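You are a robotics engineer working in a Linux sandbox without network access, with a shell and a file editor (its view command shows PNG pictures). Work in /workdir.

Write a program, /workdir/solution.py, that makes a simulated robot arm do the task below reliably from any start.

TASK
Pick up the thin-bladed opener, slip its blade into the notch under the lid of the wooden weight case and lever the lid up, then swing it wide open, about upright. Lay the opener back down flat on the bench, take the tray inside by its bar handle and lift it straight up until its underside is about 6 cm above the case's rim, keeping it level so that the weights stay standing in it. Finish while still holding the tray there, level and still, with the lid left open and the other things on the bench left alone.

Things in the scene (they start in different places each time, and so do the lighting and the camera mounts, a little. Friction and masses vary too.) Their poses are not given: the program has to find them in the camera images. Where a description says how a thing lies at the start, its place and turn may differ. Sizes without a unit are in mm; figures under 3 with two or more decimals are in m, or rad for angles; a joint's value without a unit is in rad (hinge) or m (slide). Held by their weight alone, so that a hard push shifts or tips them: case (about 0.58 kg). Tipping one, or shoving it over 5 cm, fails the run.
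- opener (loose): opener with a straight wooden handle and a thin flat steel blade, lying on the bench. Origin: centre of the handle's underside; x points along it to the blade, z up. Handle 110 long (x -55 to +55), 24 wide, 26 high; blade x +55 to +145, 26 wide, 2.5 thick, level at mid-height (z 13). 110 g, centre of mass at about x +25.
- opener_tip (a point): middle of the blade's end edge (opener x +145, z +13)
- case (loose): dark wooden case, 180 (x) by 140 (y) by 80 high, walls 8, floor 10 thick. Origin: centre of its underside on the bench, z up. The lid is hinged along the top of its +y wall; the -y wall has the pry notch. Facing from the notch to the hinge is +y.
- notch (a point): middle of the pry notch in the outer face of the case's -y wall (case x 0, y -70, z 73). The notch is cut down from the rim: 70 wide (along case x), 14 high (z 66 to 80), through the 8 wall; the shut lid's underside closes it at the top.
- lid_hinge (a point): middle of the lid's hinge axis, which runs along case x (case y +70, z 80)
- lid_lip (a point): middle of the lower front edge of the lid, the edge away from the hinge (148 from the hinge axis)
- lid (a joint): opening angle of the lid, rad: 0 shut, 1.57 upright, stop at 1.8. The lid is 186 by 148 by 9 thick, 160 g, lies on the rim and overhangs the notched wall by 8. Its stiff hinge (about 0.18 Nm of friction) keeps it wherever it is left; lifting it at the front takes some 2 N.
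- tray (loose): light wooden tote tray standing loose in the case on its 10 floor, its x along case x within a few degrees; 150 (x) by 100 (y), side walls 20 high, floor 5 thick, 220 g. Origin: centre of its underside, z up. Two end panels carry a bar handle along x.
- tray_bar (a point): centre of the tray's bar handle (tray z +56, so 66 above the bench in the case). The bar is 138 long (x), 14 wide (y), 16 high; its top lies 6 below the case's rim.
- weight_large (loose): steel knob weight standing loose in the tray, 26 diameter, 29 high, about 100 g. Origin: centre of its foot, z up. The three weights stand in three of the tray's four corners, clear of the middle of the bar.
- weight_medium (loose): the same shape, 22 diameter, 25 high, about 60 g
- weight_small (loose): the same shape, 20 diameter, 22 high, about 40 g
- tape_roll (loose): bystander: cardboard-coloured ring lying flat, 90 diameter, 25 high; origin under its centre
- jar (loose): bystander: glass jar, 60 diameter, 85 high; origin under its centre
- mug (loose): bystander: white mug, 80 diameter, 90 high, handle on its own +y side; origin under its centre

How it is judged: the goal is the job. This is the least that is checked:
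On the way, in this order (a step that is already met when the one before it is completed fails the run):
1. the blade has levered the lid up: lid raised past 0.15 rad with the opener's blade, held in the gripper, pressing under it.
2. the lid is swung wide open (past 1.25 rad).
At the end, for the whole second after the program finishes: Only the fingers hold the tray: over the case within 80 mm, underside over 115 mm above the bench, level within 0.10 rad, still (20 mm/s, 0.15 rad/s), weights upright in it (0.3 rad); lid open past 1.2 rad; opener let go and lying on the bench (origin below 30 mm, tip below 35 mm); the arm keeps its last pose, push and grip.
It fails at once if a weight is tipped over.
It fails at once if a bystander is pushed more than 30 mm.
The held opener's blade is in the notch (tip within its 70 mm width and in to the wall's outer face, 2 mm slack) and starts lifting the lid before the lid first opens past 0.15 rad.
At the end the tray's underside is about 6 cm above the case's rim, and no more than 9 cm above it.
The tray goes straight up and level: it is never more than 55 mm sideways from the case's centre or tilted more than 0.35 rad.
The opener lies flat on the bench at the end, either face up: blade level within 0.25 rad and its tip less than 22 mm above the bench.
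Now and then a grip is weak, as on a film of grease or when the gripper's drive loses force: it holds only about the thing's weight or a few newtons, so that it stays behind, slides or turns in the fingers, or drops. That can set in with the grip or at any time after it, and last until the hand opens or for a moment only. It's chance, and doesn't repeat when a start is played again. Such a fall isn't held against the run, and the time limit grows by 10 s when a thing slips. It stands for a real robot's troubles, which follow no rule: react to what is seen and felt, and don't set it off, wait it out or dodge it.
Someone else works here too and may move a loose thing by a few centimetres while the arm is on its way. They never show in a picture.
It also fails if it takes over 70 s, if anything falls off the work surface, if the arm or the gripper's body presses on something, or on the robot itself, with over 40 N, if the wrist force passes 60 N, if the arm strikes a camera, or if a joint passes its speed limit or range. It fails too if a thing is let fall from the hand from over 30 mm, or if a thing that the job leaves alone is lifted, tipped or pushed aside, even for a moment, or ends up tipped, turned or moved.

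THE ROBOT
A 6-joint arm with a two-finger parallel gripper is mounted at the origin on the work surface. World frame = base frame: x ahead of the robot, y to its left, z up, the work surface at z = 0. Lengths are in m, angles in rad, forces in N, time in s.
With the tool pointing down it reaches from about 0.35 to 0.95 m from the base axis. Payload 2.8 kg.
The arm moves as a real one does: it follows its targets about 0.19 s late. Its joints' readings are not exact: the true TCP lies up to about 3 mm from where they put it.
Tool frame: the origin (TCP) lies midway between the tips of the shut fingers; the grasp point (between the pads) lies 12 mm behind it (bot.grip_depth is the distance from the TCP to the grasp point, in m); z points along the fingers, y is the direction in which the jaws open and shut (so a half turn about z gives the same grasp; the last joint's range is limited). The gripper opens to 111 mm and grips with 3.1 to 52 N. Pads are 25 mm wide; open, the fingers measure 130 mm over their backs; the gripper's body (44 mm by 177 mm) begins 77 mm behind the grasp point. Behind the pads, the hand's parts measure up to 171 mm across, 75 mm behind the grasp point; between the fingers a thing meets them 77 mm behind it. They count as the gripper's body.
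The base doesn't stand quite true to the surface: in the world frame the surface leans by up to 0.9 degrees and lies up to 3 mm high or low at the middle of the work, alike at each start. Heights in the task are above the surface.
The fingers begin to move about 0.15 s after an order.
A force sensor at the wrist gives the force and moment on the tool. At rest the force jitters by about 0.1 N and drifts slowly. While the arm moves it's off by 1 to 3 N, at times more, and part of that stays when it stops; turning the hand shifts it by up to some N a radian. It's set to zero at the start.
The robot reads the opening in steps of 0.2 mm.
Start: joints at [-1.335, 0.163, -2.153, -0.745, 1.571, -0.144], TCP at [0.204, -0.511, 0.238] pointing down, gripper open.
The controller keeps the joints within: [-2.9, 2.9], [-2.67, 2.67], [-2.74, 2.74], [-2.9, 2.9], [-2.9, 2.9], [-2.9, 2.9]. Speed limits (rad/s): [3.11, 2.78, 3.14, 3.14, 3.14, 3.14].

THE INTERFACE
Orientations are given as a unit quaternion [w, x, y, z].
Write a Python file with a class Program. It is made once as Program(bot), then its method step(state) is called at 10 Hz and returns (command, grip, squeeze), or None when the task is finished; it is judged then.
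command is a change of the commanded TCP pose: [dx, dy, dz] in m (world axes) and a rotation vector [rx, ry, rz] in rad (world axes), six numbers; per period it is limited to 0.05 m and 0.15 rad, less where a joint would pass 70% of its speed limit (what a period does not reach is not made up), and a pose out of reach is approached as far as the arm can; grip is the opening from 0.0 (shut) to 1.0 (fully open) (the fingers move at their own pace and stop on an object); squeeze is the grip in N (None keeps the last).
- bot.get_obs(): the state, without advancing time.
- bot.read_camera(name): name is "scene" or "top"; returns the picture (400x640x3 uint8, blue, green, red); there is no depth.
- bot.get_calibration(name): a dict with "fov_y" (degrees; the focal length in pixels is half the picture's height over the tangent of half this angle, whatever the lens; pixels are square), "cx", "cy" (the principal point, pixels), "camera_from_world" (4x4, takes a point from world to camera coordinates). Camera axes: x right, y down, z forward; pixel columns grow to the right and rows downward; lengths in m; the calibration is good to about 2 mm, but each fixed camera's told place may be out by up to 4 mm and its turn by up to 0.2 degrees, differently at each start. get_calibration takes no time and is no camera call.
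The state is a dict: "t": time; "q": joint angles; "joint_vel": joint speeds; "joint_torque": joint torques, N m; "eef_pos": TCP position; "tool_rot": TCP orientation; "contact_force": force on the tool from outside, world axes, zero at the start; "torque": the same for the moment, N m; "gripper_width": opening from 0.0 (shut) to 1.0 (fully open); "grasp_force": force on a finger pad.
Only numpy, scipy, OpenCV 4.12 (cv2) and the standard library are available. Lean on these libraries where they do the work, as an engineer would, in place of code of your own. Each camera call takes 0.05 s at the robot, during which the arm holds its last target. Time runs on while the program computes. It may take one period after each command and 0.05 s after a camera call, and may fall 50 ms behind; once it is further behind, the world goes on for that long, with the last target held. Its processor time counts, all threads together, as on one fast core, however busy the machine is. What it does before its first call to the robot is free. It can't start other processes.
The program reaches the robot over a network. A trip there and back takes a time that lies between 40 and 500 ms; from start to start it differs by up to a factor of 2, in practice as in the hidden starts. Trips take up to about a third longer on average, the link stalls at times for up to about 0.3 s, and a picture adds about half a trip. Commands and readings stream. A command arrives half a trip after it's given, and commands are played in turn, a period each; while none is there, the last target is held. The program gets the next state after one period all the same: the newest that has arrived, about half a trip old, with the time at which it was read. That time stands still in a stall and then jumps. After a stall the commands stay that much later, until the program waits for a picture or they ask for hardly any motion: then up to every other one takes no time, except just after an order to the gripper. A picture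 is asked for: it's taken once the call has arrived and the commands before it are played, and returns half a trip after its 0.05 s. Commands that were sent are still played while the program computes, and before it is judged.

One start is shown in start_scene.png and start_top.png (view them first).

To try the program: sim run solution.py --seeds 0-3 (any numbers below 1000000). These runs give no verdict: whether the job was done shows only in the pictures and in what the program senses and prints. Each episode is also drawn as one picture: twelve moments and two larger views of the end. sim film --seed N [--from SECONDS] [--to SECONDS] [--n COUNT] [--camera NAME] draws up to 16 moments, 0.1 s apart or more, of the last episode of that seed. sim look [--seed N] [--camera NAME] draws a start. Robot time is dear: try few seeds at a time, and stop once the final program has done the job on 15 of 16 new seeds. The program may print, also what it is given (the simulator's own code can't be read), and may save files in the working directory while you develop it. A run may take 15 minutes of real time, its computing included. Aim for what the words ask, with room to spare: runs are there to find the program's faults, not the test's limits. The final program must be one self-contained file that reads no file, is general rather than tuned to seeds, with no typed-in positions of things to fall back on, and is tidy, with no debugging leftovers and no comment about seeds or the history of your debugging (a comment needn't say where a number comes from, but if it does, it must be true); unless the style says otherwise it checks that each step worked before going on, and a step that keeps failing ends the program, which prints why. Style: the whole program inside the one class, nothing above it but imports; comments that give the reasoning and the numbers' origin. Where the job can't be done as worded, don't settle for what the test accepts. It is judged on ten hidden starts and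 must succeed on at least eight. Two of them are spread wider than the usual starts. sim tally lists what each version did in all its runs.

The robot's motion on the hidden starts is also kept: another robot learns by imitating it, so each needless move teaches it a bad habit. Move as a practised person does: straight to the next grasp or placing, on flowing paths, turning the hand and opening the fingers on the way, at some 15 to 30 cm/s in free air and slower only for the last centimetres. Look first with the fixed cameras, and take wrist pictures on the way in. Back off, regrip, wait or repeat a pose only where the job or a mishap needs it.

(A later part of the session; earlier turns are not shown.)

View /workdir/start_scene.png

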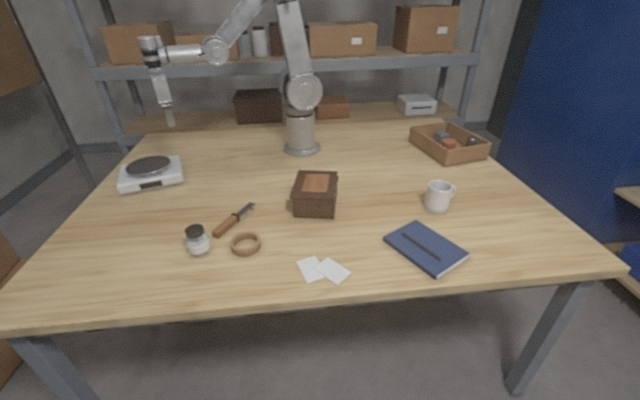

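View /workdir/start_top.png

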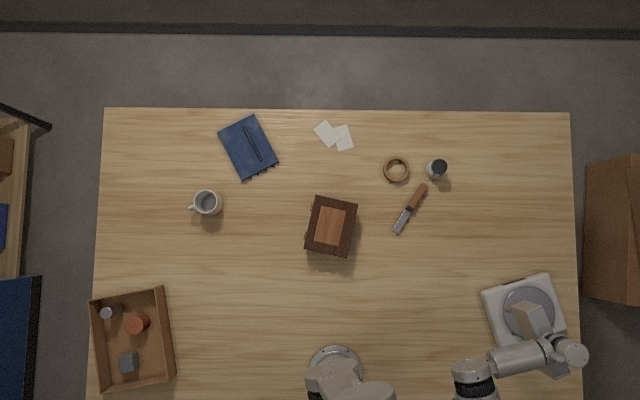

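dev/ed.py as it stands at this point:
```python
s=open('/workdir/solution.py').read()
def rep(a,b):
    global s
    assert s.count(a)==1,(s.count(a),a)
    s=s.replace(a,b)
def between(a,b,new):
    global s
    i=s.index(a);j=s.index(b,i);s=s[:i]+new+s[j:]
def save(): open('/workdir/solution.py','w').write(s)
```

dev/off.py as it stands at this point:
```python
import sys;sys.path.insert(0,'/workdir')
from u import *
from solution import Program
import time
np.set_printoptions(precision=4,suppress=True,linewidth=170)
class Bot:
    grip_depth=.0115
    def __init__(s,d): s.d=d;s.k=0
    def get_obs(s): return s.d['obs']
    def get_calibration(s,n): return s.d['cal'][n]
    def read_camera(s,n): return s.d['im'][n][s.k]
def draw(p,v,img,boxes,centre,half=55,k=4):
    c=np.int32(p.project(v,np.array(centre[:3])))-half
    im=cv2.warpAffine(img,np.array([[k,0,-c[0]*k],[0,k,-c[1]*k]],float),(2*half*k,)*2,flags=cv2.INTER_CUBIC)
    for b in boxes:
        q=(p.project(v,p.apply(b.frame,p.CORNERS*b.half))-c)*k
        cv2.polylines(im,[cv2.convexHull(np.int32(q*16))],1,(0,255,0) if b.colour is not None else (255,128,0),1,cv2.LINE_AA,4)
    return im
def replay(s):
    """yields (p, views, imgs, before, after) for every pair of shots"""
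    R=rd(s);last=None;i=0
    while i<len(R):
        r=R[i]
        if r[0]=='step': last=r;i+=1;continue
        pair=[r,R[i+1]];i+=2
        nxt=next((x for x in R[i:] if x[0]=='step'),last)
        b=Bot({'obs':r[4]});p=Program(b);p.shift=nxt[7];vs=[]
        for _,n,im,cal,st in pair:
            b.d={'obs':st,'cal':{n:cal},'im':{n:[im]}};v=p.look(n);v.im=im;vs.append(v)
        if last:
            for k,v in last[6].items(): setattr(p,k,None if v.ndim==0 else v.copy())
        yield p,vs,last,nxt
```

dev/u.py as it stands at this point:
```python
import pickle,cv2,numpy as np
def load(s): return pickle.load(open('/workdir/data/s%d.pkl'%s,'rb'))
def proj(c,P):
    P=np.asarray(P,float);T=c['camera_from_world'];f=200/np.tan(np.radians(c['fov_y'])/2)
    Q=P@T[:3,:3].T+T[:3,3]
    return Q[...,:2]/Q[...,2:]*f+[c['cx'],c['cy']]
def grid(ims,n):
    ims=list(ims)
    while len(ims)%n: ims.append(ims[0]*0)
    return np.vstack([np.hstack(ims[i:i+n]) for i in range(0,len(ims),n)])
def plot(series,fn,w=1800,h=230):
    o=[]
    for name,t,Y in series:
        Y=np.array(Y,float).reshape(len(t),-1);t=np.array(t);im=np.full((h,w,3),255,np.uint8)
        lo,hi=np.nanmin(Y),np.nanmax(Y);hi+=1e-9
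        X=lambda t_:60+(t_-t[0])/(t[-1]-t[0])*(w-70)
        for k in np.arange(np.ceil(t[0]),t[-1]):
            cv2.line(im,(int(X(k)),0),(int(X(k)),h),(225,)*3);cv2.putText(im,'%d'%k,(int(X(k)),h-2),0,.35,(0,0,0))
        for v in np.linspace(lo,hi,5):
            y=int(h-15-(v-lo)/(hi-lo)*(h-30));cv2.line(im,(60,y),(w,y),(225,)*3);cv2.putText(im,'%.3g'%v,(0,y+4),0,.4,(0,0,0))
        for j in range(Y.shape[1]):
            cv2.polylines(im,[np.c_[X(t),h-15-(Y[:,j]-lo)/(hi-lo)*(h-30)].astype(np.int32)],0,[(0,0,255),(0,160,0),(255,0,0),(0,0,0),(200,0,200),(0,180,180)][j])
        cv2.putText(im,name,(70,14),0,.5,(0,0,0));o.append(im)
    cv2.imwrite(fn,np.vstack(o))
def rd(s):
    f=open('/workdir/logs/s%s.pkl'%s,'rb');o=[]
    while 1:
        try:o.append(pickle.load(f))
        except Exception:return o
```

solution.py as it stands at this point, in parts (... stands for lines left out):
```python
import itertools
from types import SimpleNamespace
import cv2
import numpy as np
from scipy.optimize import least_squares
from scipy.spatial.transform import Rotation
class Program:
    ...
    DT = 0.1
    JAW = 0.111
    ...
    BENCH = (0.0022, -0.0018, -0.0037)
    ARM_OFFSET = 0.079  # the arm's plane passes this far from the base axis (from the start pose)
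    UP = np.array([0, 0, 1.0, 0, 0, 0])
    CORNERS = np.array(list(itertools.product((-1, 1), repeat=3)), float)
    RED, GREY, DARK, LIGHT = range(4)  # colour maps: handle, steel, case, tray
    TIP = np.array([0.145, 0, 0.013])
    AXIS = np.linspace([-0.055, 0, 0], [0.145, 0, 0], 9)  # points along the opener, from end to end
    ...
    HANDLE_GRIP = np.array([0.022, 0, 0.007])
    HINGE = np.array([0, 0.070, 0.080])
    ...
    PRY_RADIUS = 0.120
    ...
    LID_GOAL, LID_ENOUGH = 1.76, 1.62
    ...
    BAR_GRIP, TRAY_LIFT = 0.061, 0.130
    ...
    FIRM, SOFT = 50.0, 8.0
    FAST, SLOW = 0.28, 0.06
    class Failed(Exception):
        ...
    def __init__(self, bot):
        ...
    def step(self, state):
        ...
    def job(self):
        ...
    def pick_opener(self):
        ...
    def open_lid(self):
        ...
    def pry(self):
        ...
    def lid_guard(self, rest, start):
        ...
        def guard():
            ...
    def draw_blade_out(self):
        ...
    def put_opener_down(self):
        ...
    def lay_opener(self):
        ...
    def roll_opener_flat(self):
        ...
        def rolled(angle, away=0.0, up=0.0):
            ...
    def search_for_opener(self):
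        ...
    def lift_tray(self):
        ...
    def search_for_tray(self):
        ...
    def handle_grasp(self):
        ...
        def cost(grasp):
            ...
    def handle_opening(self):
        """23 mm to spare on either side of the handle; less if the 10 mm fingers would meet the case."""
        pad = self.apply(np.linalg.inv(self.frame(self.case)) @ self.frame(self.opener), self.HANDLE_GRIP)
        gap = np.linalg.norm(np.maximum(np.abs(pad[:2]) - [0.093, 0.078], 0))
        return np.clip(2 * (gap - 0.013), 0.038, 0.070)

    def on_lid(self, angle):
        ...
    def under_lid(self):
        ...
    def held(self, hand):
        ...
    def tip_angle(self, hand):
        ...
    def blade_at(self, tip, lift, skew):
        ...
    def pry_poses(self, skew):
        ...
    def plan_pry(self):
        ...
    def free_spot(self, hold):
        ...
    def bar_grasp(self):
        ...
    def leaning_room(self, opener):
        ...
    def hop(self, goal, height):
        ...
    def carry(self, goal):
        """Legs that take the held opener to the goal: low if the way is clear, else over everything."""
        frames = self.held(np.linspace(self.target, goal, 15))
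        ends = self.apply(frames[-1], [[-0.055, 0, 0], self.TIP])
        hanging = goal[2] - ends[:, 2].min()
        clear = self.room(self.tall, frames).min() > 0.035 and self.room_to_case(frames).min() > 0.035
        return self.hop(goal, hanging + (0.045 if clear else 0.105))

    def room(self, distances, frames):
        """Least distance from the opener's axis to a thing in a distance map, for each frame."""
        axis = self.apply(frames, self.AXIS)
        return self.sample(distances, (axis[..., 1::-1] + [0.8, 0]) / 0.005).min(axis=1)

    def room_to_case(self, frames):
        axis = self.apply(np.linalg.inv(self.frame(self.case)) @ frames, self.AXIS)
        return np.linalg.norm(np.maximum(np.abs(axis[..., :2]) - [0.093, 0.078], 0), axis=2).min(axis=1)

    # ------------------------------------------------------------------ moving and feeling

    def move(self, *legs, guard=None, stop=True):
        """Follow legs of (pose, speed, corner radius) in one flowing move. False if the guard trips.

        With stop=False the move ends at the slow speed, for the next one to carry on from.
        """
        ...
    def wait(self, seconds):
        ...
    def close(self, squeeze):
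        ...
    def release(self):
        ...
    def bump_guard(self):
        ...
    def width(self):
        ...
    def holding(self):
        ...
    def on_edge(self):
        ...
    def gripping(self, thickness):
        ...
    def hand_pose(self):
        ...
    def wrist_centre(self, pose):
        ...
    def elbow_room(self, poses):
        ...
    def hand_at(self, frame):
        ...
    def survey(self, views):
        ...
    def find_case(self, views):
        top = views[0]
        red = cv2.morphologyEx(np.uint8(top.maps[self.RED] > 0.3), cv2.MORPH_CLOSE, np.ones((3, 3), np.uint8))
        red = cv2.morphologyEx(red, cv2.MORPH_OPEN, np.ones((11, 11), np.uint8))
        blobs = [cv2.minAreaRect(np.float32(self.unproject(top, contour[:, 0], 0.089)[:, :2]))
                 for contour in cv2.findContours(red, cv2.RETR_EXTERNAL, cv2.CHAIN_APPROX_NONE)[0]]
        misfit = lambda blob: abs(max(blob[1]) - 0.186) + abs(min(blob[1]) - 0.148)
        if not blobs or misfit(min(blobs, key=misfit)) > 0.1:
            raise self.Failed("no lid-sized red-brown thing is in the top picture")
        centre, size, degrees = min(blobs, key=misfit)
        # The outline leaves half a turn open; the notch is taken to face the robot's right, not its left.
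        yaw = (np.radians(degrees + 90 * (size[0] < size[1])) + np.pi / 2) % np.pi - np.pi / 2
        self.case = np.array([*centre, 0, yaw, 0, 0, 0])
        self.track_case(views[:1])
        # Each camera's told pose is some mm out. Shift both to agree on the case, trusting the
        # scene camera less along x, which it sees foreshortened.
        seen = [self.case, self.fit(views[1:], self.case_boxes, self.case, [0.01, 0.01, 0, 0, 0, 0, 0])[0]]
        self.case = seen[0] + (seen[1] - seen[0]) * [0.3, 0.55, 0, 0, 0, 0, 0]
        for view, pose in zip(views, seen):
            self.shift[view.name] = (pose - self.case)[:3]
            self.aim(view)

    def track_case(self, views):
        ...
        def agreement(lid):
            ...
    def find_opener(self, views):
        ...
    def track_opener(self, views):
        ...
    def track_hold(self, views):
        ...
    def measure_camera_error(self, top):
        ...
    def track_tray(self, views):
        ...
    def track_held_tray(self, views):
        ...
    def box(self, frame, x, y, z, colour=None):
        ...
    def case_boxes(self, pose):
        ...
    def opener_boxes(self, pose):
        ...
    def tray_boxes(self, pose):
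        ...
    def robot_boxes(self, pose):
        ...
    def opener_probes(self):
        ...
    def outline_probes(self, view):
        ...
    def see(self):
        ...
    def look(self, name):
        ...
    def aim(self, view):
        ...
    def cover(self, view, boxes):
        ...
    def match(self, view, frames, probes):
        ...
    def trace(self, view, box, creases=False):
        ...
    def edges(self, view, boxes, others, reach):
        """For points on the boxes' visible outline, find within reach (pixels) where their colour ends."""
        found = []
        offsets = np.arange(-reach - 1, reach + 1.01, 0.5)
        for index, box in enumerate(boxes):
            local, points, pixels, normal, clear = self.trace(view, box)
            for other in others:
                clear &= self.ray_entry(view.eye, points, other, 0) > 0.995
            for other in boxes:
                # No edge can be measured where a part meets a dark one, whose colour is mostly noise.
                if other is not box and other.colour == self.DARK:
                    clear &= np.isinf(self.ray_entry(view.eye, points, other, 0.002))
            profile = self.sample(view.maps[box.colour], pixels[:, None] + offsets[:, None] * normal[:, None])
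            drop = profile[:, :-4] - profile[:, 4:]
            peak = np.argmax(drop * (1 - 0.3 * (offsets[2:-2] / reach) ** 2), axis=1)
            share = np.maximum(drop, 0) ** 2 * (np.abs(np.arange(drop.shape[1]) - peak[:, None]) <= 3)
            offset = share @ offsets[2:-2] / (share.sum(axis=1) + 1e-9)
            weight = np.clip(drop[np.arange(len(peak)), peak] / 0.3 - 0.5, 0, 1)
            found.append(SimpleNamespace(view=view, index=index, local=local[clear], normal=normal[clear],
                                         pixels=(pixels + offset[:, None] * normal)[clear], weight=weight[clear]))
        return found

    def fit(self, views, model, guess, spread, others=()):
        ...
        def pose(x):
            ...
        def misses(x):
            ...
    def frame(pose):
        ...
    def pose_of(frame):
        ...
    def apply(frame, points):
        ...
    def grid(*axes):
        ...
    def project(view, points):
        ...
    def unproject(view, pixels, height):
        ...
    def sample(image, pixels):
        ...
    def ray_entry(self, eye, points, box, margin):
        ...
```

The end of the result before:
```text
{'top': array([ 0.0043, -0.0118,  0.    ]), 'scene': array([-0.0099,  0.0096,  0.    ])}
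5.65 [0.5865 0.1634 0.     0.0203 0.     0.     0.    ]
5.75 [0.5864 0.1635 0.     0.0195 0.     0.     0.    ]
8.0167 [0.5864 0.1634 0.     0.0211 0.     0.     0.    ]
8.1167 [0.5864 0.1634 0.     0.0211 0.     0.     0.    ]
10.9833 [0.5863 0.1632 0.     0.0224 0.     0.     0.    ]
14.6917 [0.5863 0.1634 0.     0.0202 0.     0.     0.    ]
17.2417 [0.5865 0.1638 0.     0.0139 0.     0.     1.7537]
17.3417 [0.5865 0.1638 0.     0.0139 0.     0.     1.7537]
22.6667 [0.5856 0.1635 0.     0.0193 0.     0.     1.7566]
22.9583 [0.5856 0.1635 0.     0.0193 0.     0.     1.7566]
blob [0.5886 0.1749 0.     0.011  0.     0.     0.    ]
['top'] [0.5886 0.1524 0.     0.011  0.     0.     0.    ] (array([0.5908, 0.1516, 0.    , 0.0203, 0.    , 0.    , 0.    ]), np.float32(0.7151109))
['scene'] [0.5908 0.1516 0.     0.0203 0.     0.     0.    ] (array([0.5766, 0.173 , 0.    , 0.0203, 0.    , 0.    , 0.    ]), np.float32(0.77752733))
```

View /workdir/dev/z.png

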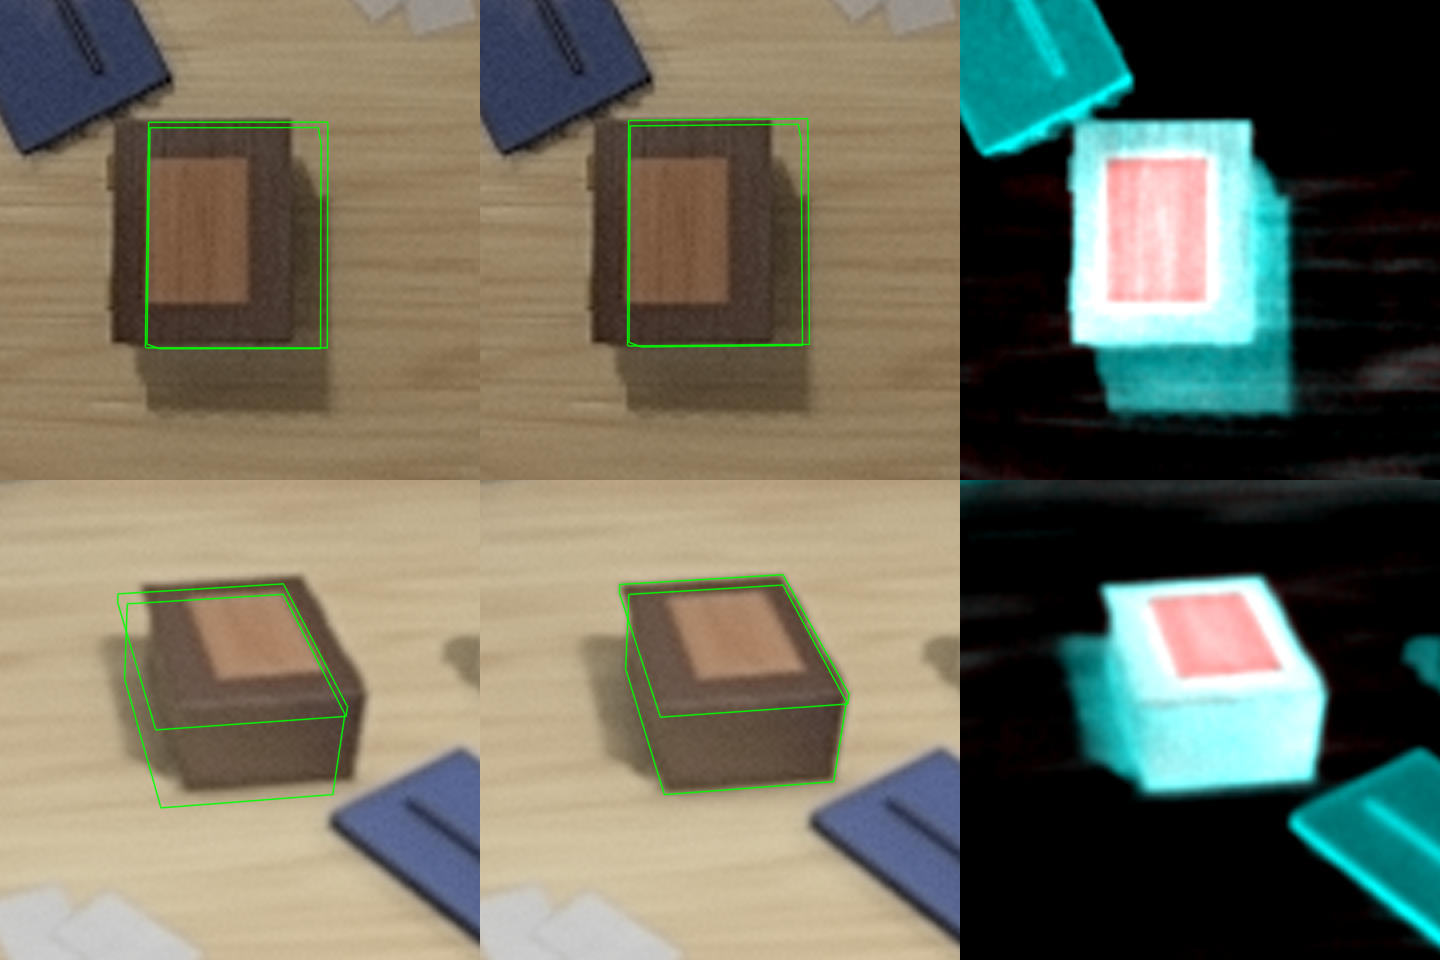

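```bash
cd /workdir/dev && cp ../solution.py old_sol.py && cat > e2.py <<'EOF'
from ed import *
rep('''                # No edge can be measured where a part meets a dark one, whose colour is mostly noise.
                if other is not box and other.colour == self.DARK:
                    clear &= np.isinf(self.ray_entry(view.eye, points, other, 0.002))
''','''                # No edge can be measured where a part meets a dark one, whose colour is mostly noise.
                # Two dark parts make one outline, which has to be kept where their edges coincide.
                if other is not box and other.colour == self.DARK:
                    margin = -0.0005 if box.colour == self.DARK else 0.002
                    clear &= np.isinf(self.ray_entry(view.eye, points, other, margin))
''')
rep('''        self.track_case(views[:1])
        # Each camera's told pose is some mm out. Shift both to agree on the case, trusting the
        # scene camera less along x, which it sees foreshortened.
        seen = [self.case, self.fit(views[1:], self.case_boxes, self.case, [0.01, 0.01, 0, 0, 0, 0, 0])[0]]
        self.case = seen[0] + (seen[1] - seen[0]) * [0.3, 0.55, 0, 0, 0, 0, 0]
''','''        self.track_case(views)  # in both views at once: a shadow's edge can mislead a single one
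        # Each camera's told pose is some mm out. Shift both to agree on the case, trusting the
        # scene camera less along x, which it sees foreshortened.
        seen = [self.fit(views[:1], self.case_boxes, self.case, [0.01, 0.01, 0, 0.1, 0, 0, 0])[0]]
        seen += [self.fit(views[1:], self.case_boxes, seen[0], [0.01, 0.01, 0, 0, 0, 0, 0])[0]]
        self.case = seen[0] + (seen[1] - seen[0]) * [0.3, 0.55, 0, 0, 0, 0, 0]
''')
save()
EOF
python3 e2.py; cat cap.py; cat > t15.py <<'E'
from off import *
import old_sol,glob,re
np.set_printoptions(precision=1)
def start(s):
    import os
    if os.path.exists('/workdir/data/s%d.pkl'%s): return load(s)
    R=[r for r in rd(s) if r[0]=='shot'][:2]
    return {'obs':R[0][4],'cal':{r[1]:r[3] for r in R},'im':{r[1]:[r[2]] for r in R}}
for s in eval(sys.argv[1]):
    out=[]
    for P in (old_sol.Program,Program):
        p=P(Bot(start(s)));vs=p.see();p.survey(vs)
        op=[p.fit([v],p.opener_boxes,p.opener,[.01,.01,0,.1,0,0],p.case_boxes(p.case)) for v in vs]
        out.append(((p.shift['top']-p.shift['scene'])[:2]*1000,p.case[[0,1,3]]*1000,(op[0][0]-op[1][0])[:2]*1000,'%.2f %.2f'%(op[0][1],op[1][1])))
    print(s,'old',out[0][0],'new',out[1][0],'case',out[1][1],'d',out[1][1]-out[0][1],'opener top-scene',out[1][2],out[1][3])
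E
python3 t15.py "list(range(20))+[105]"
```

```text
import numpy as np, pickle, time, os
class Program:
    def __init__(s, bot):
        s.bot=bot
        d={'obs':bot.get_obs(),'cal':{},'im':{}}
        for n in ('top','scene'):
            d['cal'][n]=bot.get_calibration(n)
            d['im'][n]=[bot.read_camera(n) for i in range(2)]
            print(n,bot.get_obs()['t'])
        k=len(os.listdir('/workdir/data'))
        pass
        pickle.dump(d,open('/workdir/data/c%03d_%d.pkl'%(k,os.getpid()),'wb'))
        print('saved',k,os.getpid())
    def step(s,st): return None
0 old [11.9 -0.2] new [12.6  0.2] case [ 635.2   22.3 -381.2] d [ 0.5  0.2 -4.7] opener top-scene [4.4 0.4] 0.89 0.58
1 old [-9.1  8. ] new [-9.2  8.8] case [456.9 229.8 356.5] d [-0.1  0.3 -0.3] opener top-scene [ 6.3 -1.5] 0.83 0.60
2 old [ 2.5 -1.5] new [ 2.7 -1.7] case [ 563.4   80.6 -158.7] d [ 0.2  0.2 -2.1] opener top-scene [ 1.4 -5.3] 0.91 0.63
3 old [-2.5 -2.4] new [-2.4 -2.4] case [588.7 -13.2 -33.5] d [ 0.1  0.3 -7.1] opener top-scene [ 5.8 -0.2] 0.84 0.44
4 old [ 4.1 -0.6] new [ 4.2 -0.8] case [494.  222.3  87.8] d [ 0.  -0.2  3.5] opener top-scene [-1.6  2.3] 0.81 0.56
5 old [1.3 0.6] new [1.2 1.2] case [529.1 244.3  70.2] d [-0.   0.3 -5.6] opener top-scene [2.9 1.4] 0.86 0.48
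6 old [-3.7 -1.7] new [-2.4 -0.7] case [ 519.6  -25.2 -240.1] d [ 0.8  0.6 -1.4] opener top-scene [3.7 1.4] 0.68 0.52
7 old [ 1.2 -4.6] new [ 0.6 -3.6] case [546.9 151.3 -49.5] d [-0.3  0.4 -4. ] opener top-scene [ 2.7 -2.6] 0.78 0.54
8 old [-10.    1.3] new [-10.    1.4] case [520.5 216.8 215.9] d [-0.   0.  -0.1] opener top-scene [5.1 0.4] 0.80 0.35
9 old [ 8.  -1.1] new [ 8.  -0.6] case [626.5  47.4 -11.2] d [ 0.   0.2 -1.2] opener top-scene [ 3.  -0.7] 0.89 0.56
10 old [-4.1 -2. ] new [-4.2 -2. ] case [ 476.1   18.  -240.5] d [ 0.1  0.  -0.3] opener top-scene [ 3.  -3.9] 0.78 0.47
11 old [-2.9  2.5] new [-2.6  2.2] case [ 615.5   98.7 -277.5] d [ 0.2  0.1 -0.4] opener top-scene [1.6 0.4] 0.88 0.61
12 old [-9.3  3.4] new [-9.2  3.3] case [521.8 170.1 -53.5] d [ 0.1 -0.3 -4. ] opener top-scene [ 7.2 -2.7] 0.80 0.66
13 old [1.3 0.2] new [1.3 0.9] case [505.1 153.2 -60.6] d [0.  0.3 0.5] opener top-scene [8.1 0.6] 0.60 0.30
14 old [-4.6  2.3] new [-4.2  2.1] case [451.4 166.  480.1] d [ 0.3 -0.1 -2. ] opener top-scene [ 8.4 -1.3] 0.72 0.36
15 old [-5.   3.3] new [-5.  3.] case [525.1 257.1   4.5] d [ 0.  -0.1 -3.7] opener top-scene [ 5.1 -2.7] 0.79 0.59
16 old [-9.6 -4.5] new [-9.6 -4.7] case [417.6 209.6 149.5] d [ 0.  -0.   2.2] opener top-scene [ 7.2 -5.9] 0.82 0.62
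17 old [-11.1   6.8] new [-11.1   6.3] case [477.8  39.7 -99.5] d [ 0.1  0.3 -6.8] opener top-scene [ 3.5 -3.1] 0.69 0.45
18 old [-7.4 -0.8] new [-7.1 -0.3] case [ 543.1  112.5 -234. ] d [0.1 0.1 1.3] opener top-scene [3.5 0.4] 0.77 0.32
19 old [5.1 1.9] new [5.1 2. ] case [ 527.1   75.5 -538.5] d [-0.  -0.  -0.9] opener top-scene [8.5 0.9] 0.79 0.55
105 old [ 14.2 -21.4] new [14.3  8. ] case [586.5 176.9  17.6] d [ 0.  13.6 -2.6] opener top-scene [1.1 3.7] 0.85 0.59
```

```bash
cd /workdir && sim run dev/cap.py --seeds 20-43 > dev/cap2.log 2>&1; python3 - <<'E'
import re,os,glob
t=open('dev/cap2.log').read()
for s,k,p in re.findall(r'seed (\d+):.*?saved (\d+) (\d+)',t,re.S):
    os.rename('data/c%03d_%s.pkl'%(int(k),p),'data/s%s.pkl'%s)
E
head -5 dev/cap2.log; cd dev; python3 t15.py "range(20,44)"
cat > t16.py <<'E'
from off import *
o=[]
for s in eval(sys.argv[1]):
    b=Bot(load(s));p=Program(b);vs=p.see();p.survey(vs)
    v=vs[0];im=draw(p,v,b.read_camera('top'),p.case_boxes(p.case)+p.opener_boxes(p.opener),[.56,-.04,0],160,1)
    im=im[70:250];cv2.putText(im,str(s),(5,20),0,.6,(0,255,255));o.append(cv2.resize(im,None,fx=1.4,fy=1.4))
cv2.imwrite('z.png',grid(o,4))
E
python3 t16.py "range(20,44)"
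```

View /workdir/dev/z.png

```text
seed 20: ran (1.86 s)
  peaks (forces smoothed over 0.04 s; joint_speed as a share of its limit): {'wrist_N': 0.02, 'joint_speed': 0.0}
  printed:
    top 0.2583
    scene 0.5333
20 old [-4.  -2.1] new [-4.  -1.7] case [545.2 151.3 -37.3] d [-0.   0.1 -1.1] opener top-scene [ 2.9 -1.7] 0.49 0.55
21 old [7.1 3.6] new [7.1 4.4] case [ 529.7  200.  -177.1] d [ 0.1  0.4 -1.4] opener top-scene [ 3.7 -2.3] 0.88 0.65
22 old [ 0.3 -4.7] new [ 0.3 -4.2] case [547.   79.2  -4.3] d [ 0.1  0.2 -3.1] opener top-scene [6.4 1. ] 0.83 0.48
23 old [-0.4 -5.3] new [-0.3 -5.1] case [ 452.3  114.2 -265.9] d [ 0.   0.3 -0.8] opener top-scene [ 8.4 -0.5] 0.86 0.49
24 old [-7.8  4.2] new [-7.5  5. ] case [ 475.7    8.  -297.3] d [0.2 0.3 0.9] opener top-scene [ 4.7 -1.5] 0.76 0.69
25 old [-6.7  1.3] new [-6.8  1.2] case [ 494.8   -6.5 -149.7] d [-0.   0.2 -0.2] opener top-scene [ 7.1 -0.1] 0.72 0.53
26 old [-8.3 -1.3] new [-7.8 -1.2] case [550.2 204.  355.2] d [ 0.4  0.  -0.9] opener top-scene [1.4 0.9] 0.57 0.37
27 old [-5.8 -4.6] new [-5.7 -4.7] case [ 464.2  -15.6 -259.4] d [ 0.  -0.  -1.8] opener top-scene [ 7.  -2.7] 0.96 0.69
28 old [-7.7 -0.1] new [-7.8 -0.3] case [451.9 197.6   4. ] d [ 0.   0.1 -1.7] opener top-scene [ 6.2 -2.2] 0.91 0.54
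29 old [-9.1  1.7] new [-9.2  1.5] case [ 497.8  100.7 -246.7] d [ 0.1  0.5 -2.4] opener top-scene [ 8.2 -0.1] 0.82 0.48
30 old [-8.2 -0.8] new [-8.2 -1.1] case [426.  211.7 246.6] d [ 0.  -0.1  1.4] opener top-scene [ 8.6 -1.4] 0.78 0.68
31 old [9.7 2. ] new [9.7 2.8] case [532.6   6.6 -86.9] d [0.1 0.4 1.9] opener top-scene [ 1.6 -1.7] 0.85 0.26
32 old [3.5 3.8] new [3.6 5.2] case [498.1  92.3 -62.8] d [ 0.1  0.6 -1.2] opener top-scene [8.9 0.3] 0.83 0.51
33 old [-0.1 -1.4] new [ 0.1 -0.6] case [437.  177.   10.3] d [ 0.1  0.3 -0.3] opener top-scene [5.8 0.4] 0.86 0.52
34 old [ 0.1 -2.3] new [ 0.1 -2.3] case [448.4 113.7 -14.4] d [ 0.  -0.1 -1.3] opener top-scene [5.3 3.1] 0.71 0.48
35 old [-0.7  4.4] new [-0.7  4.8] case [592.4  77.8  99.6] d [ 0.   0.3 -0.4] opener top-scene [ 5.9 -0.6] 0.50 0.64
36 old [-6.6 -4.2] new [-6.8 -4. ] case [514.2 187.1 205.4] d [-0.1  0.1  0. ] opener top-scene [ 5.5 -4.1] 0.78 0.58
37 old [-6.7 -4.6] new [-6.7 -4.3] case [492.7  36.3  32.9] d [ 0.   0.1 -3.7] opener top-scene [ 4.6 -4.2] 0.79 0.46
38 old [1.1 6.5] new [1.  6.5] case [460.4 152.8 275.6] d [-0.   0.1 -1.5] opener top-scene [8.6 2. ] 0.90 0.68
39 old [-9.5 -3.6] new [-9.5 -3.6] case [467.2 170.6  25. ] d [ 0.   0.  -0.8] opener top-scene [ 7.5 -2.2] 0.86 0.47
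40 old [ -0.1 -14.1] new [-5.3 -7.6] case [525.6 233.9 -55.5] d [ -3.3   3.3 -26.7] opener top-scene [-1.8  1.3] 0.80 0.65
41 old [-2.4  2.2] new [-2.   2.1] case [503.3 241.8 280.7] d [ 0.2 -0.1 -2.5] opener top-scene [5.4 3.2] 0.81 0.65
42 old [-0.5 -2.2] new [-0.5 -1.9] case [626.9  76.9 -10. ] d [ 0.   0.  -1.9] opener top-scene [7.3 1.2] 0.78 0.57
43 old [ 0.9 -0.5] new [ 0.7 -0.5] case [568.6 -17.5 -96.8] d [ 0.1  0.1 -2.6] opener top-scene [ 3.6 -0.3] 0.76 0.31
```

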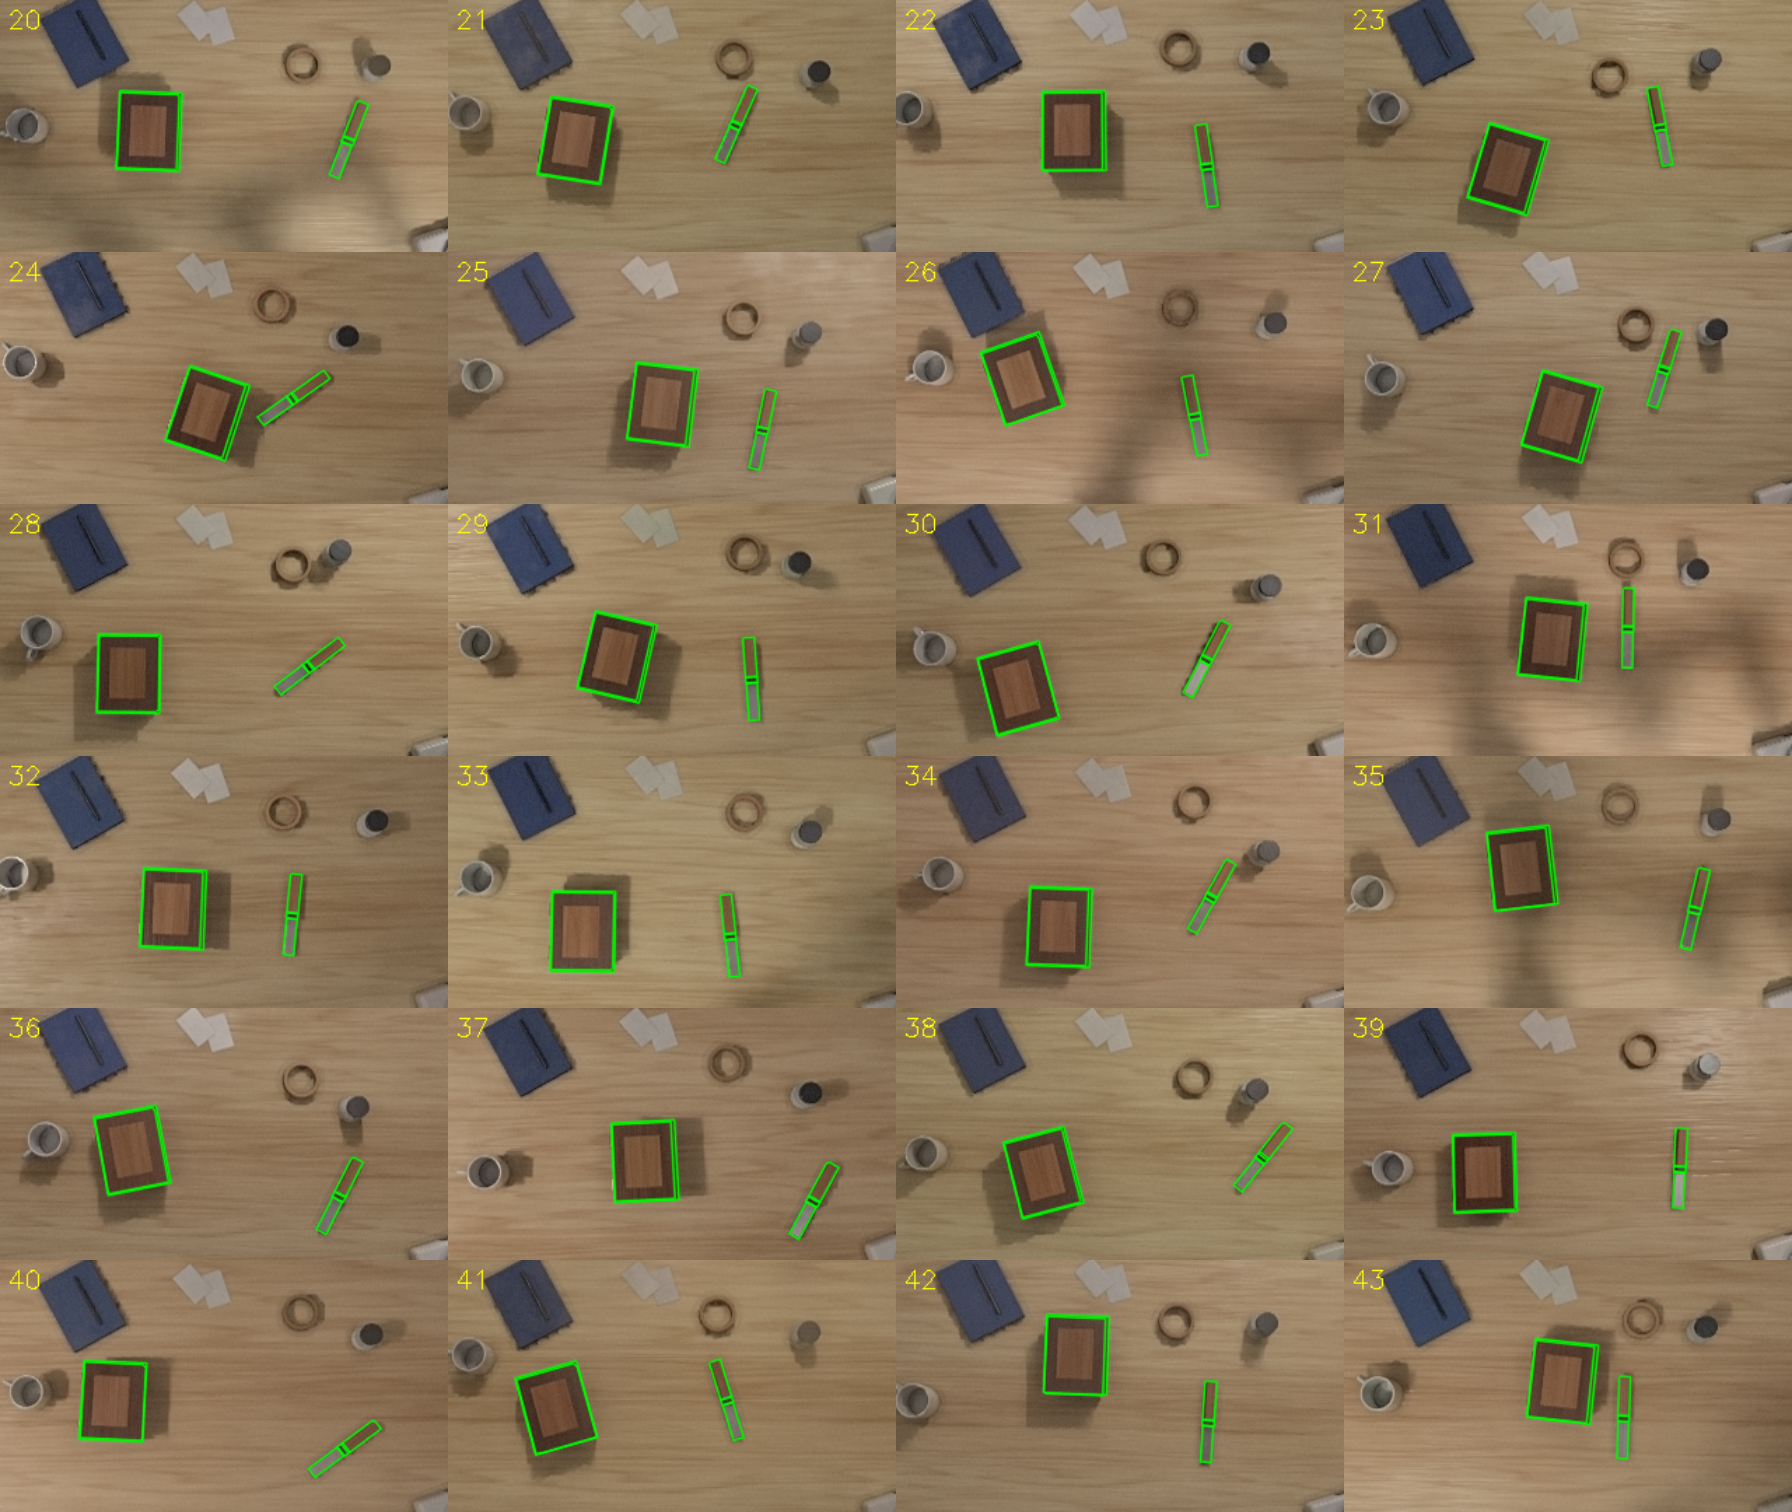

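```bash
cd /workdir/dev && cat > t17.py <<'E'
from off import *
for s in range(44):
    p=Program(Bot(load(s)));p.survey(p.see())
    F=p.frame(p.opener)
    at=lambda P:p.sample(p.clutter,((p.apply(F,P)[:,1::-1]+[.8,0])/.005)[None])[0]*1000
    g=p.handle_grasp()
    p.hold=p.frame([*p.HANDLE_GRIP,np.pi*round((g[3]-p.opener[3])/np.pi),0,0]);P=p.plan_pry()
    print(s,'pad %.0f'%at([[.022,0,0]])[0],'fingers',at([[.022,-.04,0],[.022,.04,0]]).round(),'open %.0f'%(1000*p.handle_opening()),'skew %.2f'%((P[0,3]-p.pose_of(p.hold)[3]-np.pi/2-p.case[3]+np.pi)%(2*np.pi)-np.pi),'elbow %.0f'%(1000*min(p.elbow_room(P).min(),p.elbow_room([g])[0])))
E
python3 t17.py; cat > t18.py <<'E'
from off import *
import old_sol,glob,re
np.set_printoptions(precision=0)
for s in sorted(int(re.findall(r's(\d+)\.pkl',f)[0]) for f in glob.glob('../logs/s*.pkl')):
  try:
    L=[]
    for p,vs,a,b in replay(s):
        if not a or a[6]['case'].ndim==0 or len(a[6]['case'])<7 or s==105: continue
        r=[]
        for cls in (old_sol.Program,Program):
            p.__class__=cls;p.case=a[6]['case'].copy();p.lid_at_most=min(1.8,b[6]['case'][6]+.25)*(b[6]['case'][6]>0)
            p.track_case(vs);r.append(p.case[[0,1,3,6]]*1000)
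        L.append('%s@%.2f'%(r[1]-r[0],r[1][3]/1000))
    print(s,' '.join(L))
  except Exception as e: print(s,'err',repr(e))
E
python3 t18.py
```

```text
0 pad 224 fingers [199. 232.] open 70 skew 0.00 elbow 146
1 pad 112 fingers [123. 103.] open 70 skew -0.00 elbow 129
2 pad 167 fingers [170. 168.] open 70 skew 0.00 elbow 151
3 pad 108 fingers [122.  84.] open 70 skew 0.00 elbow 214
4 pad 182 fingers [162. 198.] open 70 skew -0.00 elbow 119
5 pad 144 fingers [154. 133.] open 70 skew -0.00 elbow 153
6 pad 152 fingers [157. 151.] open 70 skew 0.00 elbow 123
7 pad 193 fingers [165. 224.] open 70 skew 0.00 elbow 117
8 pad 101 fingers [ 77. 130.] open 70 skew -0.00 elbow 167
9 pad 97 fingers [119.  88.] open 70 skew -0.00 elbow 245
10 pad 198 fingers [198. 206.] open 70 skew 0.00 elbow 66
11 pad 168 fingers [207. 128.] open 70 skew -0.00 elbow 173
12 pad 146 fingers [148. 144.] open 70 skew -0.00 elbow 119
13 pad 130 fingers [140. 129.] open 70 skew -0.00 elbow 102
14 pad 114 fingers [137.  99.] open 70 skew 0.00 elbow 123
15 pad 220 fingers [227. 191.] open 70 skew -0.00 elbow 133
16 pad 176 fingers [154. 181.] open 70 skew -0.00 elbow 51
17 pad 123 fingers [101. 147.] open 70 skew -0.00 elbow 86
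18 pad 126 fingers [149. 112.] open 70 skew 0.00 elbow 109
19 pad 206 fingers [197. 221.] open 70 skew -0.00 elbow 29
20 pad 140 fingers [133. 148.] open 70 skew 0.00 elbow 146
21 pad 96 fingers [ 79. 120.] open 70 skew 0.00 elbow 95
22 pad 225 fingers [223. 207.] open 70 skew 0.00 elbow 157
23 pad 116 fingers [ 90. 103.] open 70 skew 0.00 elbow 12
24 pad 139 fingers [130. 154.] open 70 skew 0.00 elbow 59
25 pad 195 fingers [195. 192.] open 70 skew 0.00 elbow 108
26 pad 207 fingers [211. 207.] open 70 skew -0.00 elbow 154
27 pad 62 fingers [33. 57.] open 70 skew -0.00 elbow 64
28 pad 131 fingers [160. 107.] open 70 skew -0.00 elbow 59
29 pad 239 fingers [245. 240.] open 70 skew 0.00 elbow 65
30 pad 152 fingers [154. 151.] open 70 skew -0.00 elbow 77
31 pad 113 fingers [110. 122.] open 70 skew -0.00 elbow 151
32 pad 195 fingers [195. 203.] open 70 skew -0.00 elbow 101
33 pad 238 fingers [251. 220.] open 70 skew 0.00 elbow 45
34 pad 101 fingers [118.  91.] open 70 skew -0.00 elbow 56
35 pad 153 fingers [154. 157.] open 70 skew -0.00 elbow 221
36 pad 120 fingers [145.  91.] open 70 skew -0.00 elbow 157
37 pad 159 fingers [187. 122.] open 70 skew -0.00 elbow 121
38 pad 111 fingers [ 80. 147.] open 70 skew -0.00 elbow 113
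39 pad 57 fingers [93. 32.] open 70 skew -0.00 elbow 78
40 pad 204 fingers [209. 164.] open 70 skew -0.00 elbow 119
41 pad 137 fingers [151. 133.] open 70 skew 0.00 elbow 164
42 pad 190 fingers [179. 209.] open 70 skew 0.00 elbow 176
43 pad 187 fingers [194. 181.] open 70 skew 0.00 elbow 151
0 [0. 0. 0. 0.]@0.00 [ 0.  0. -1.  0.]@0.00 [-0. -0.  1.  1.]@1.74 [-0.  0. -0. -0.]@1.76 [-0.  0. -0. -0.]@1.76 [-0. -0. -0.  1.]@1.75
1 [-0.  0.  1.  0.]@0.00 [-0.  0.  1.  0.]@0.00 [ 0.  0.  2. -5.]@1.68 [-0.  1.  2. -5.]@1.72 [-0.  0. -2. -4.]@1.71 [ 1. -0.  0.  6.]@1.68 [ 1. -0.  0.  9.]@1.69 [ 1. -0. -0. 10.]@1.69 [ 1. -0.  2.  8.]@1.69
2 err KeyError('case')
3 [ 0.  0. -2.  0.]@0.00 [ 0.  0. -2.  0.]@0.00 [ 0.  0. -3. -1.]@0.00 [1. 0. 1. 0.]@0.50 [ 0.  0. -2.  0.]@0.00 [-0.  0. -1. -1.]@1.73 [-0.  0. -1. -1.]@1.75 [ 0. -0.  1.  2.]@1.75 [ 0. -0.  2.  2.]@1.75
4 [ 0. -0.  0.  0.]@0.00 [ 0. -0. -1.  0.]@0.00 [ 0. -0.  1. -0.]@0.86 [0. 0. 0. 0.]@0.85 [ 0. -0.  0.  0.]@0.85 [ 0. -0.  2.  3.]@1.74 [0. 0. 2. 0.]@1.76 [ 0. -0.  4.  2.]@1.76 [ 0. -0.  1.  2.]@1.76
5 [-0.  0. -2.  0.]@0.00 [-0.  0. -3.  0.]@0.00 [-0.  0. -3.  0.]@0.00 [-0.  0. -3.  0.]@0.00 [-0.  0. -2.  0.]@0.00 [-0.  1. -2. -4.]@1.72 [ 0.  0.  0. -1.]@1.74 [ 0.  0.  4. -1.]@1.73 [-0.  0.  1.  1.]@1.74
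6 [ 1.  0. -0.  0.]@0.00 [ 1.  1. -1.  0.]@0.00 [ 0.  0.  0. -1.]@1.66 [ 0.  0.  0. -1.]@1.68 [ 0.  0. -1. -2.]@1.68 [ 0. -0.  0.  1.]@1.68
7 err KeyError('case')
8 [-0.  0. -1.  0.]@0.00 [-0.  0. -0.  0.]@0.00 [ 0. -0.  3.  4.]@1.69 [ 0. -0.  2.  2.]@1.73 [ 0. -0.  4.  3.]@1.73 [ 0.  0.  0. -0.]@1.73 [ 0. -0.  1.  2.]@1.73 [ 1. -0.  6.  4.]@1.73 [-0.  0.  0. -0.]@1.73
9 [-0.  0. -4.  0.]@0.00 [-0.  0. -5.  0.]@0.00 [ 0.  0. -1. -3.]@0.15 [ 0.  0. -2. -3.]@0.15 [ 0.  0. -2. -3.]@0.15 [ 0.  0. -2. -4.]@0.15 [ 0. -0.  3.  2.]@1.77 [ 0. -0.  2.  2.]@1.78 [ 0. -0.  6.  3.]@1.78 [ 1.  0.  1. -3.]@1.77
10 [ 0.  0. -1.  0.]@0.00 [ 0.  0. -1.  0.]@0.00 [-0. -0.  1.  2.]@1.75 [-0. -0. -0.  0.]@1.77 [-0. -0.  0.  1.]@1.77 [-0. -0.  0.  2.]@1.77 [-0. -0.  0.  1.]@1.77 [-0. -0. -0.  0.]@1.78
11 [ 0.  0. -1.  0.]@0.00 [ 0.  0. -2.  0.]@0.00 [-0. -0.  1.  2.]@1.78 [-0. -0.  0.  2.]@1.78 [ 0.  0. -1. -1.]@1.79 [ 0. -0.  0.  1.]@1.79 [-0. -0.  1.  2.]@1.79 [-0. -0.  0.  0.]@1.80 [-0. -0.  0.  1.]@1.79
12 [ 0. -0. -3.  0.]@0.00 [-0. -0. -0.  0.]@0.00 [ 0. -1.  0.  5.]@1.75 [ 0. -1.  2.  9.]@1.76 [ 0. -0.  1.  2.]@1.77 [ 0. -0.  1.  2.]@1.78 [ 0. -0.  1.  4.]@1.78 [ 0. -0.  0.  0.]@1.76
13 [-0.  0. -1.  0.]@0.00 [-0.  0. -0.  0.]@0.00 [ 0. -0.  2.  2.]@1.73 [ 0.  0.  1. -0.]@1.74 [ 0. -0.  2.  1.]@1.74 [ 0. -0.  2.  2.]@1.75 [ 0. -0.  4.  4.]@1.75 [ 0. -0.  6.  5.]@1.75 [ 0. -0.  4.  4.]@1.75
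14 [ 0. -0. -1.  0.]@0.00 [ 0. -0. -1.  0.]@0.00 [-0.  0. -3. -5.]@0.63 [-0.  1. -8. -7.]@0.63 [-0.  0. -3. -2.]@0.63 [ 0. -0.  2.  4.]@1.73 [ 0. -0.  2.  5.]@1.75 [ 0. -0.  0.  0.]@1.76 [-0.  0.  1. -1.]@1.76
15 [-0.  0. -6.  0.]@0.00 [ 0.  0. -6.  0.]@0.00 [ 0. -0.  0.  1.]@1.73 [-0. -0. -0.  2.]@1.77 [ 0. -0.  1.  2.]@1.77 [ 0. -0.  2.  5.]@1.78
19 [-0. -0.  0.  0.]@0.00 [-0. -0.  1.  0.]@0.00 [-0. -0.  0.  2.]@1.74 [-0. -0. -0.  1.]@1.77 [ 0.  0.  0. -1.]@1.77 [ 0.  0.  0. -0.]@1.77
105
```

```bash
cd /workdir/dev && cat > e3.py <<'EOF'
from ed import *
rep('''        """23 mm to spare on either side of the handle; less if the 10 mm fingers would meet the case."""
        pad = self.apply(np.linalg.inv(self.frame(self.case)) @ self.frame(self.opener), self.HANDLE_GRIP)
        gap = np.linalg.norm(np.maximum(np.abs(pad[:2]) - [0.093, 0.078], 0))
        return np.clip(2 * (gap - 0.013), 0.038, 0.070)
''','''        """23 mm to spare on either side of the handle; less if the 10 mm fingers would meet something."""
        opener, pad = self.frame([self.opener]), self.HANDLE_GRIP[None]
        # Glints on the bench can pass for clutter, so clutter alone never narrows it below 50 mm.
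        gap = min(self.room_to_case(opener, pad)[0], max(self.room(self.clutter, opener, pad)[0], 0.038))
        return np.clip(2 * (gap - 0.013), 0.038, 0.070)
''')
between('''    def room(self, distances, frames):''','''    # ------------------------------------------------------------------ moving''','''    def room(self, distances, frames, points=AXIS):
        """Least distance from the opener's points to a thing in a distance map (5 mm cells), for each frame."""
        points = self.apply(frames, points)
        return self.sample(distances, (points[..., 1::-1] + [0.8, 0]) / 0.005).min(axis=1)

    def room_to_case(self, frames, points=AXIS):
        points = self.apply(np.linalg.inv(self.frame(self.case)) @ frames, points)
        return np.linalg.norm(np.maximum(np.abs(points[..., :2]) - [0.093, 0.078], 0), axis=2).min(axis=1)

''')
save()
EOF
python3 e3.py; cat > t19.py <<'E'
from off import *
import old_sol
for s in (27,39,43,24):
    p=Program(Bot(load(s)));p.survey(p.see());o0=p.opener.copy()
    for d in (0,.02,.035,.05):
        p.opener=o0+[0,d,0,0,0,0];print(s,d,round(p.handle_opening(),4),round(old_sol.Program.handle_opening(p),4),end=' | ')
    print()
E
python3 t19.py; cd ..; awk 'length>120{print FNR}' solution.py; sim run solution.py --seeds 200-203
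```

```text
27 0 0.07 0.07 | 27 0.02 0.07 0.07 | 27 0.035 0.065 0.07 | 27 0.05 0.057 0.07 | 
39 0 0.07 0.07 | 39 0.02 0.07 0.07 | 39 0.035 0.07 0.07 | 39 0.05 0.07 0.07 | 
43 0 0.07 0.07 | 43 0.02 0.07 0.07 | 43 0.035 0.07 0.07 | 43 0.05 0.0423 0.0423 | 
24 0 0.07 0.07 | 24 0.02 0.07 0.07 | 24 0.035 0.07 0.07 | 24 0.05 0.07 0.07 | 
seed 200: ran (19.9 s, 0.28 s of it while the program computed)
  peaks (forces smoothed over 0.04 s; joint_speed as a share of its limit): {'wrist_N': 8.49, 'joint_speed': 0.4}
  printed:
    Done: the lid is open, the opener lies on the bench and the tray is held up.
seed 201: ran (19.87 s, 0.27 s of it while the program computed)
  peaks (forces smoothed over 0.04 s; joint_speed as a share of its limit): {'wrist_N': 8.62, 'joint_speed': 0.36}
  printed:
    Done: the lid is open, the opener lies on the bench and the tray is held up.
seed 202: ran (18.77 s, 0.28 s of it while the program computed)
  peaks (forces smoothed over 0.04 s; joint_speed as a share of its limit): {'wrist_N': 5.64, 'joint_speed': 0.41}
  printed:
    Done: the lid is open, the opener lies on the bench and the tray is held up.
seed 203: ran (20.12 s, 0.28 s of it while the program computed)
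  peaks (forces smoothed over 0.04 s; joint_speed as a share of its limit): {'wrist_N': 5.13, 'joint_speed': 0.38}; upsets: ['opener was moved 23 mm at 2.3 s']
  printed:
    Done: the lid is open, the opener lies on the bench and the tray is held up.
seed 200 drawn, picture: /workdir/pics/film_80_200.png
seed 201 drawn, picture: /workdir/pics/film_80_201.png
seed 202 drawn, picture: /workdir/pics/film_80_202.png
seed 203 drawn, picture: /workdir/pics/film_80_203.png
4 run
```

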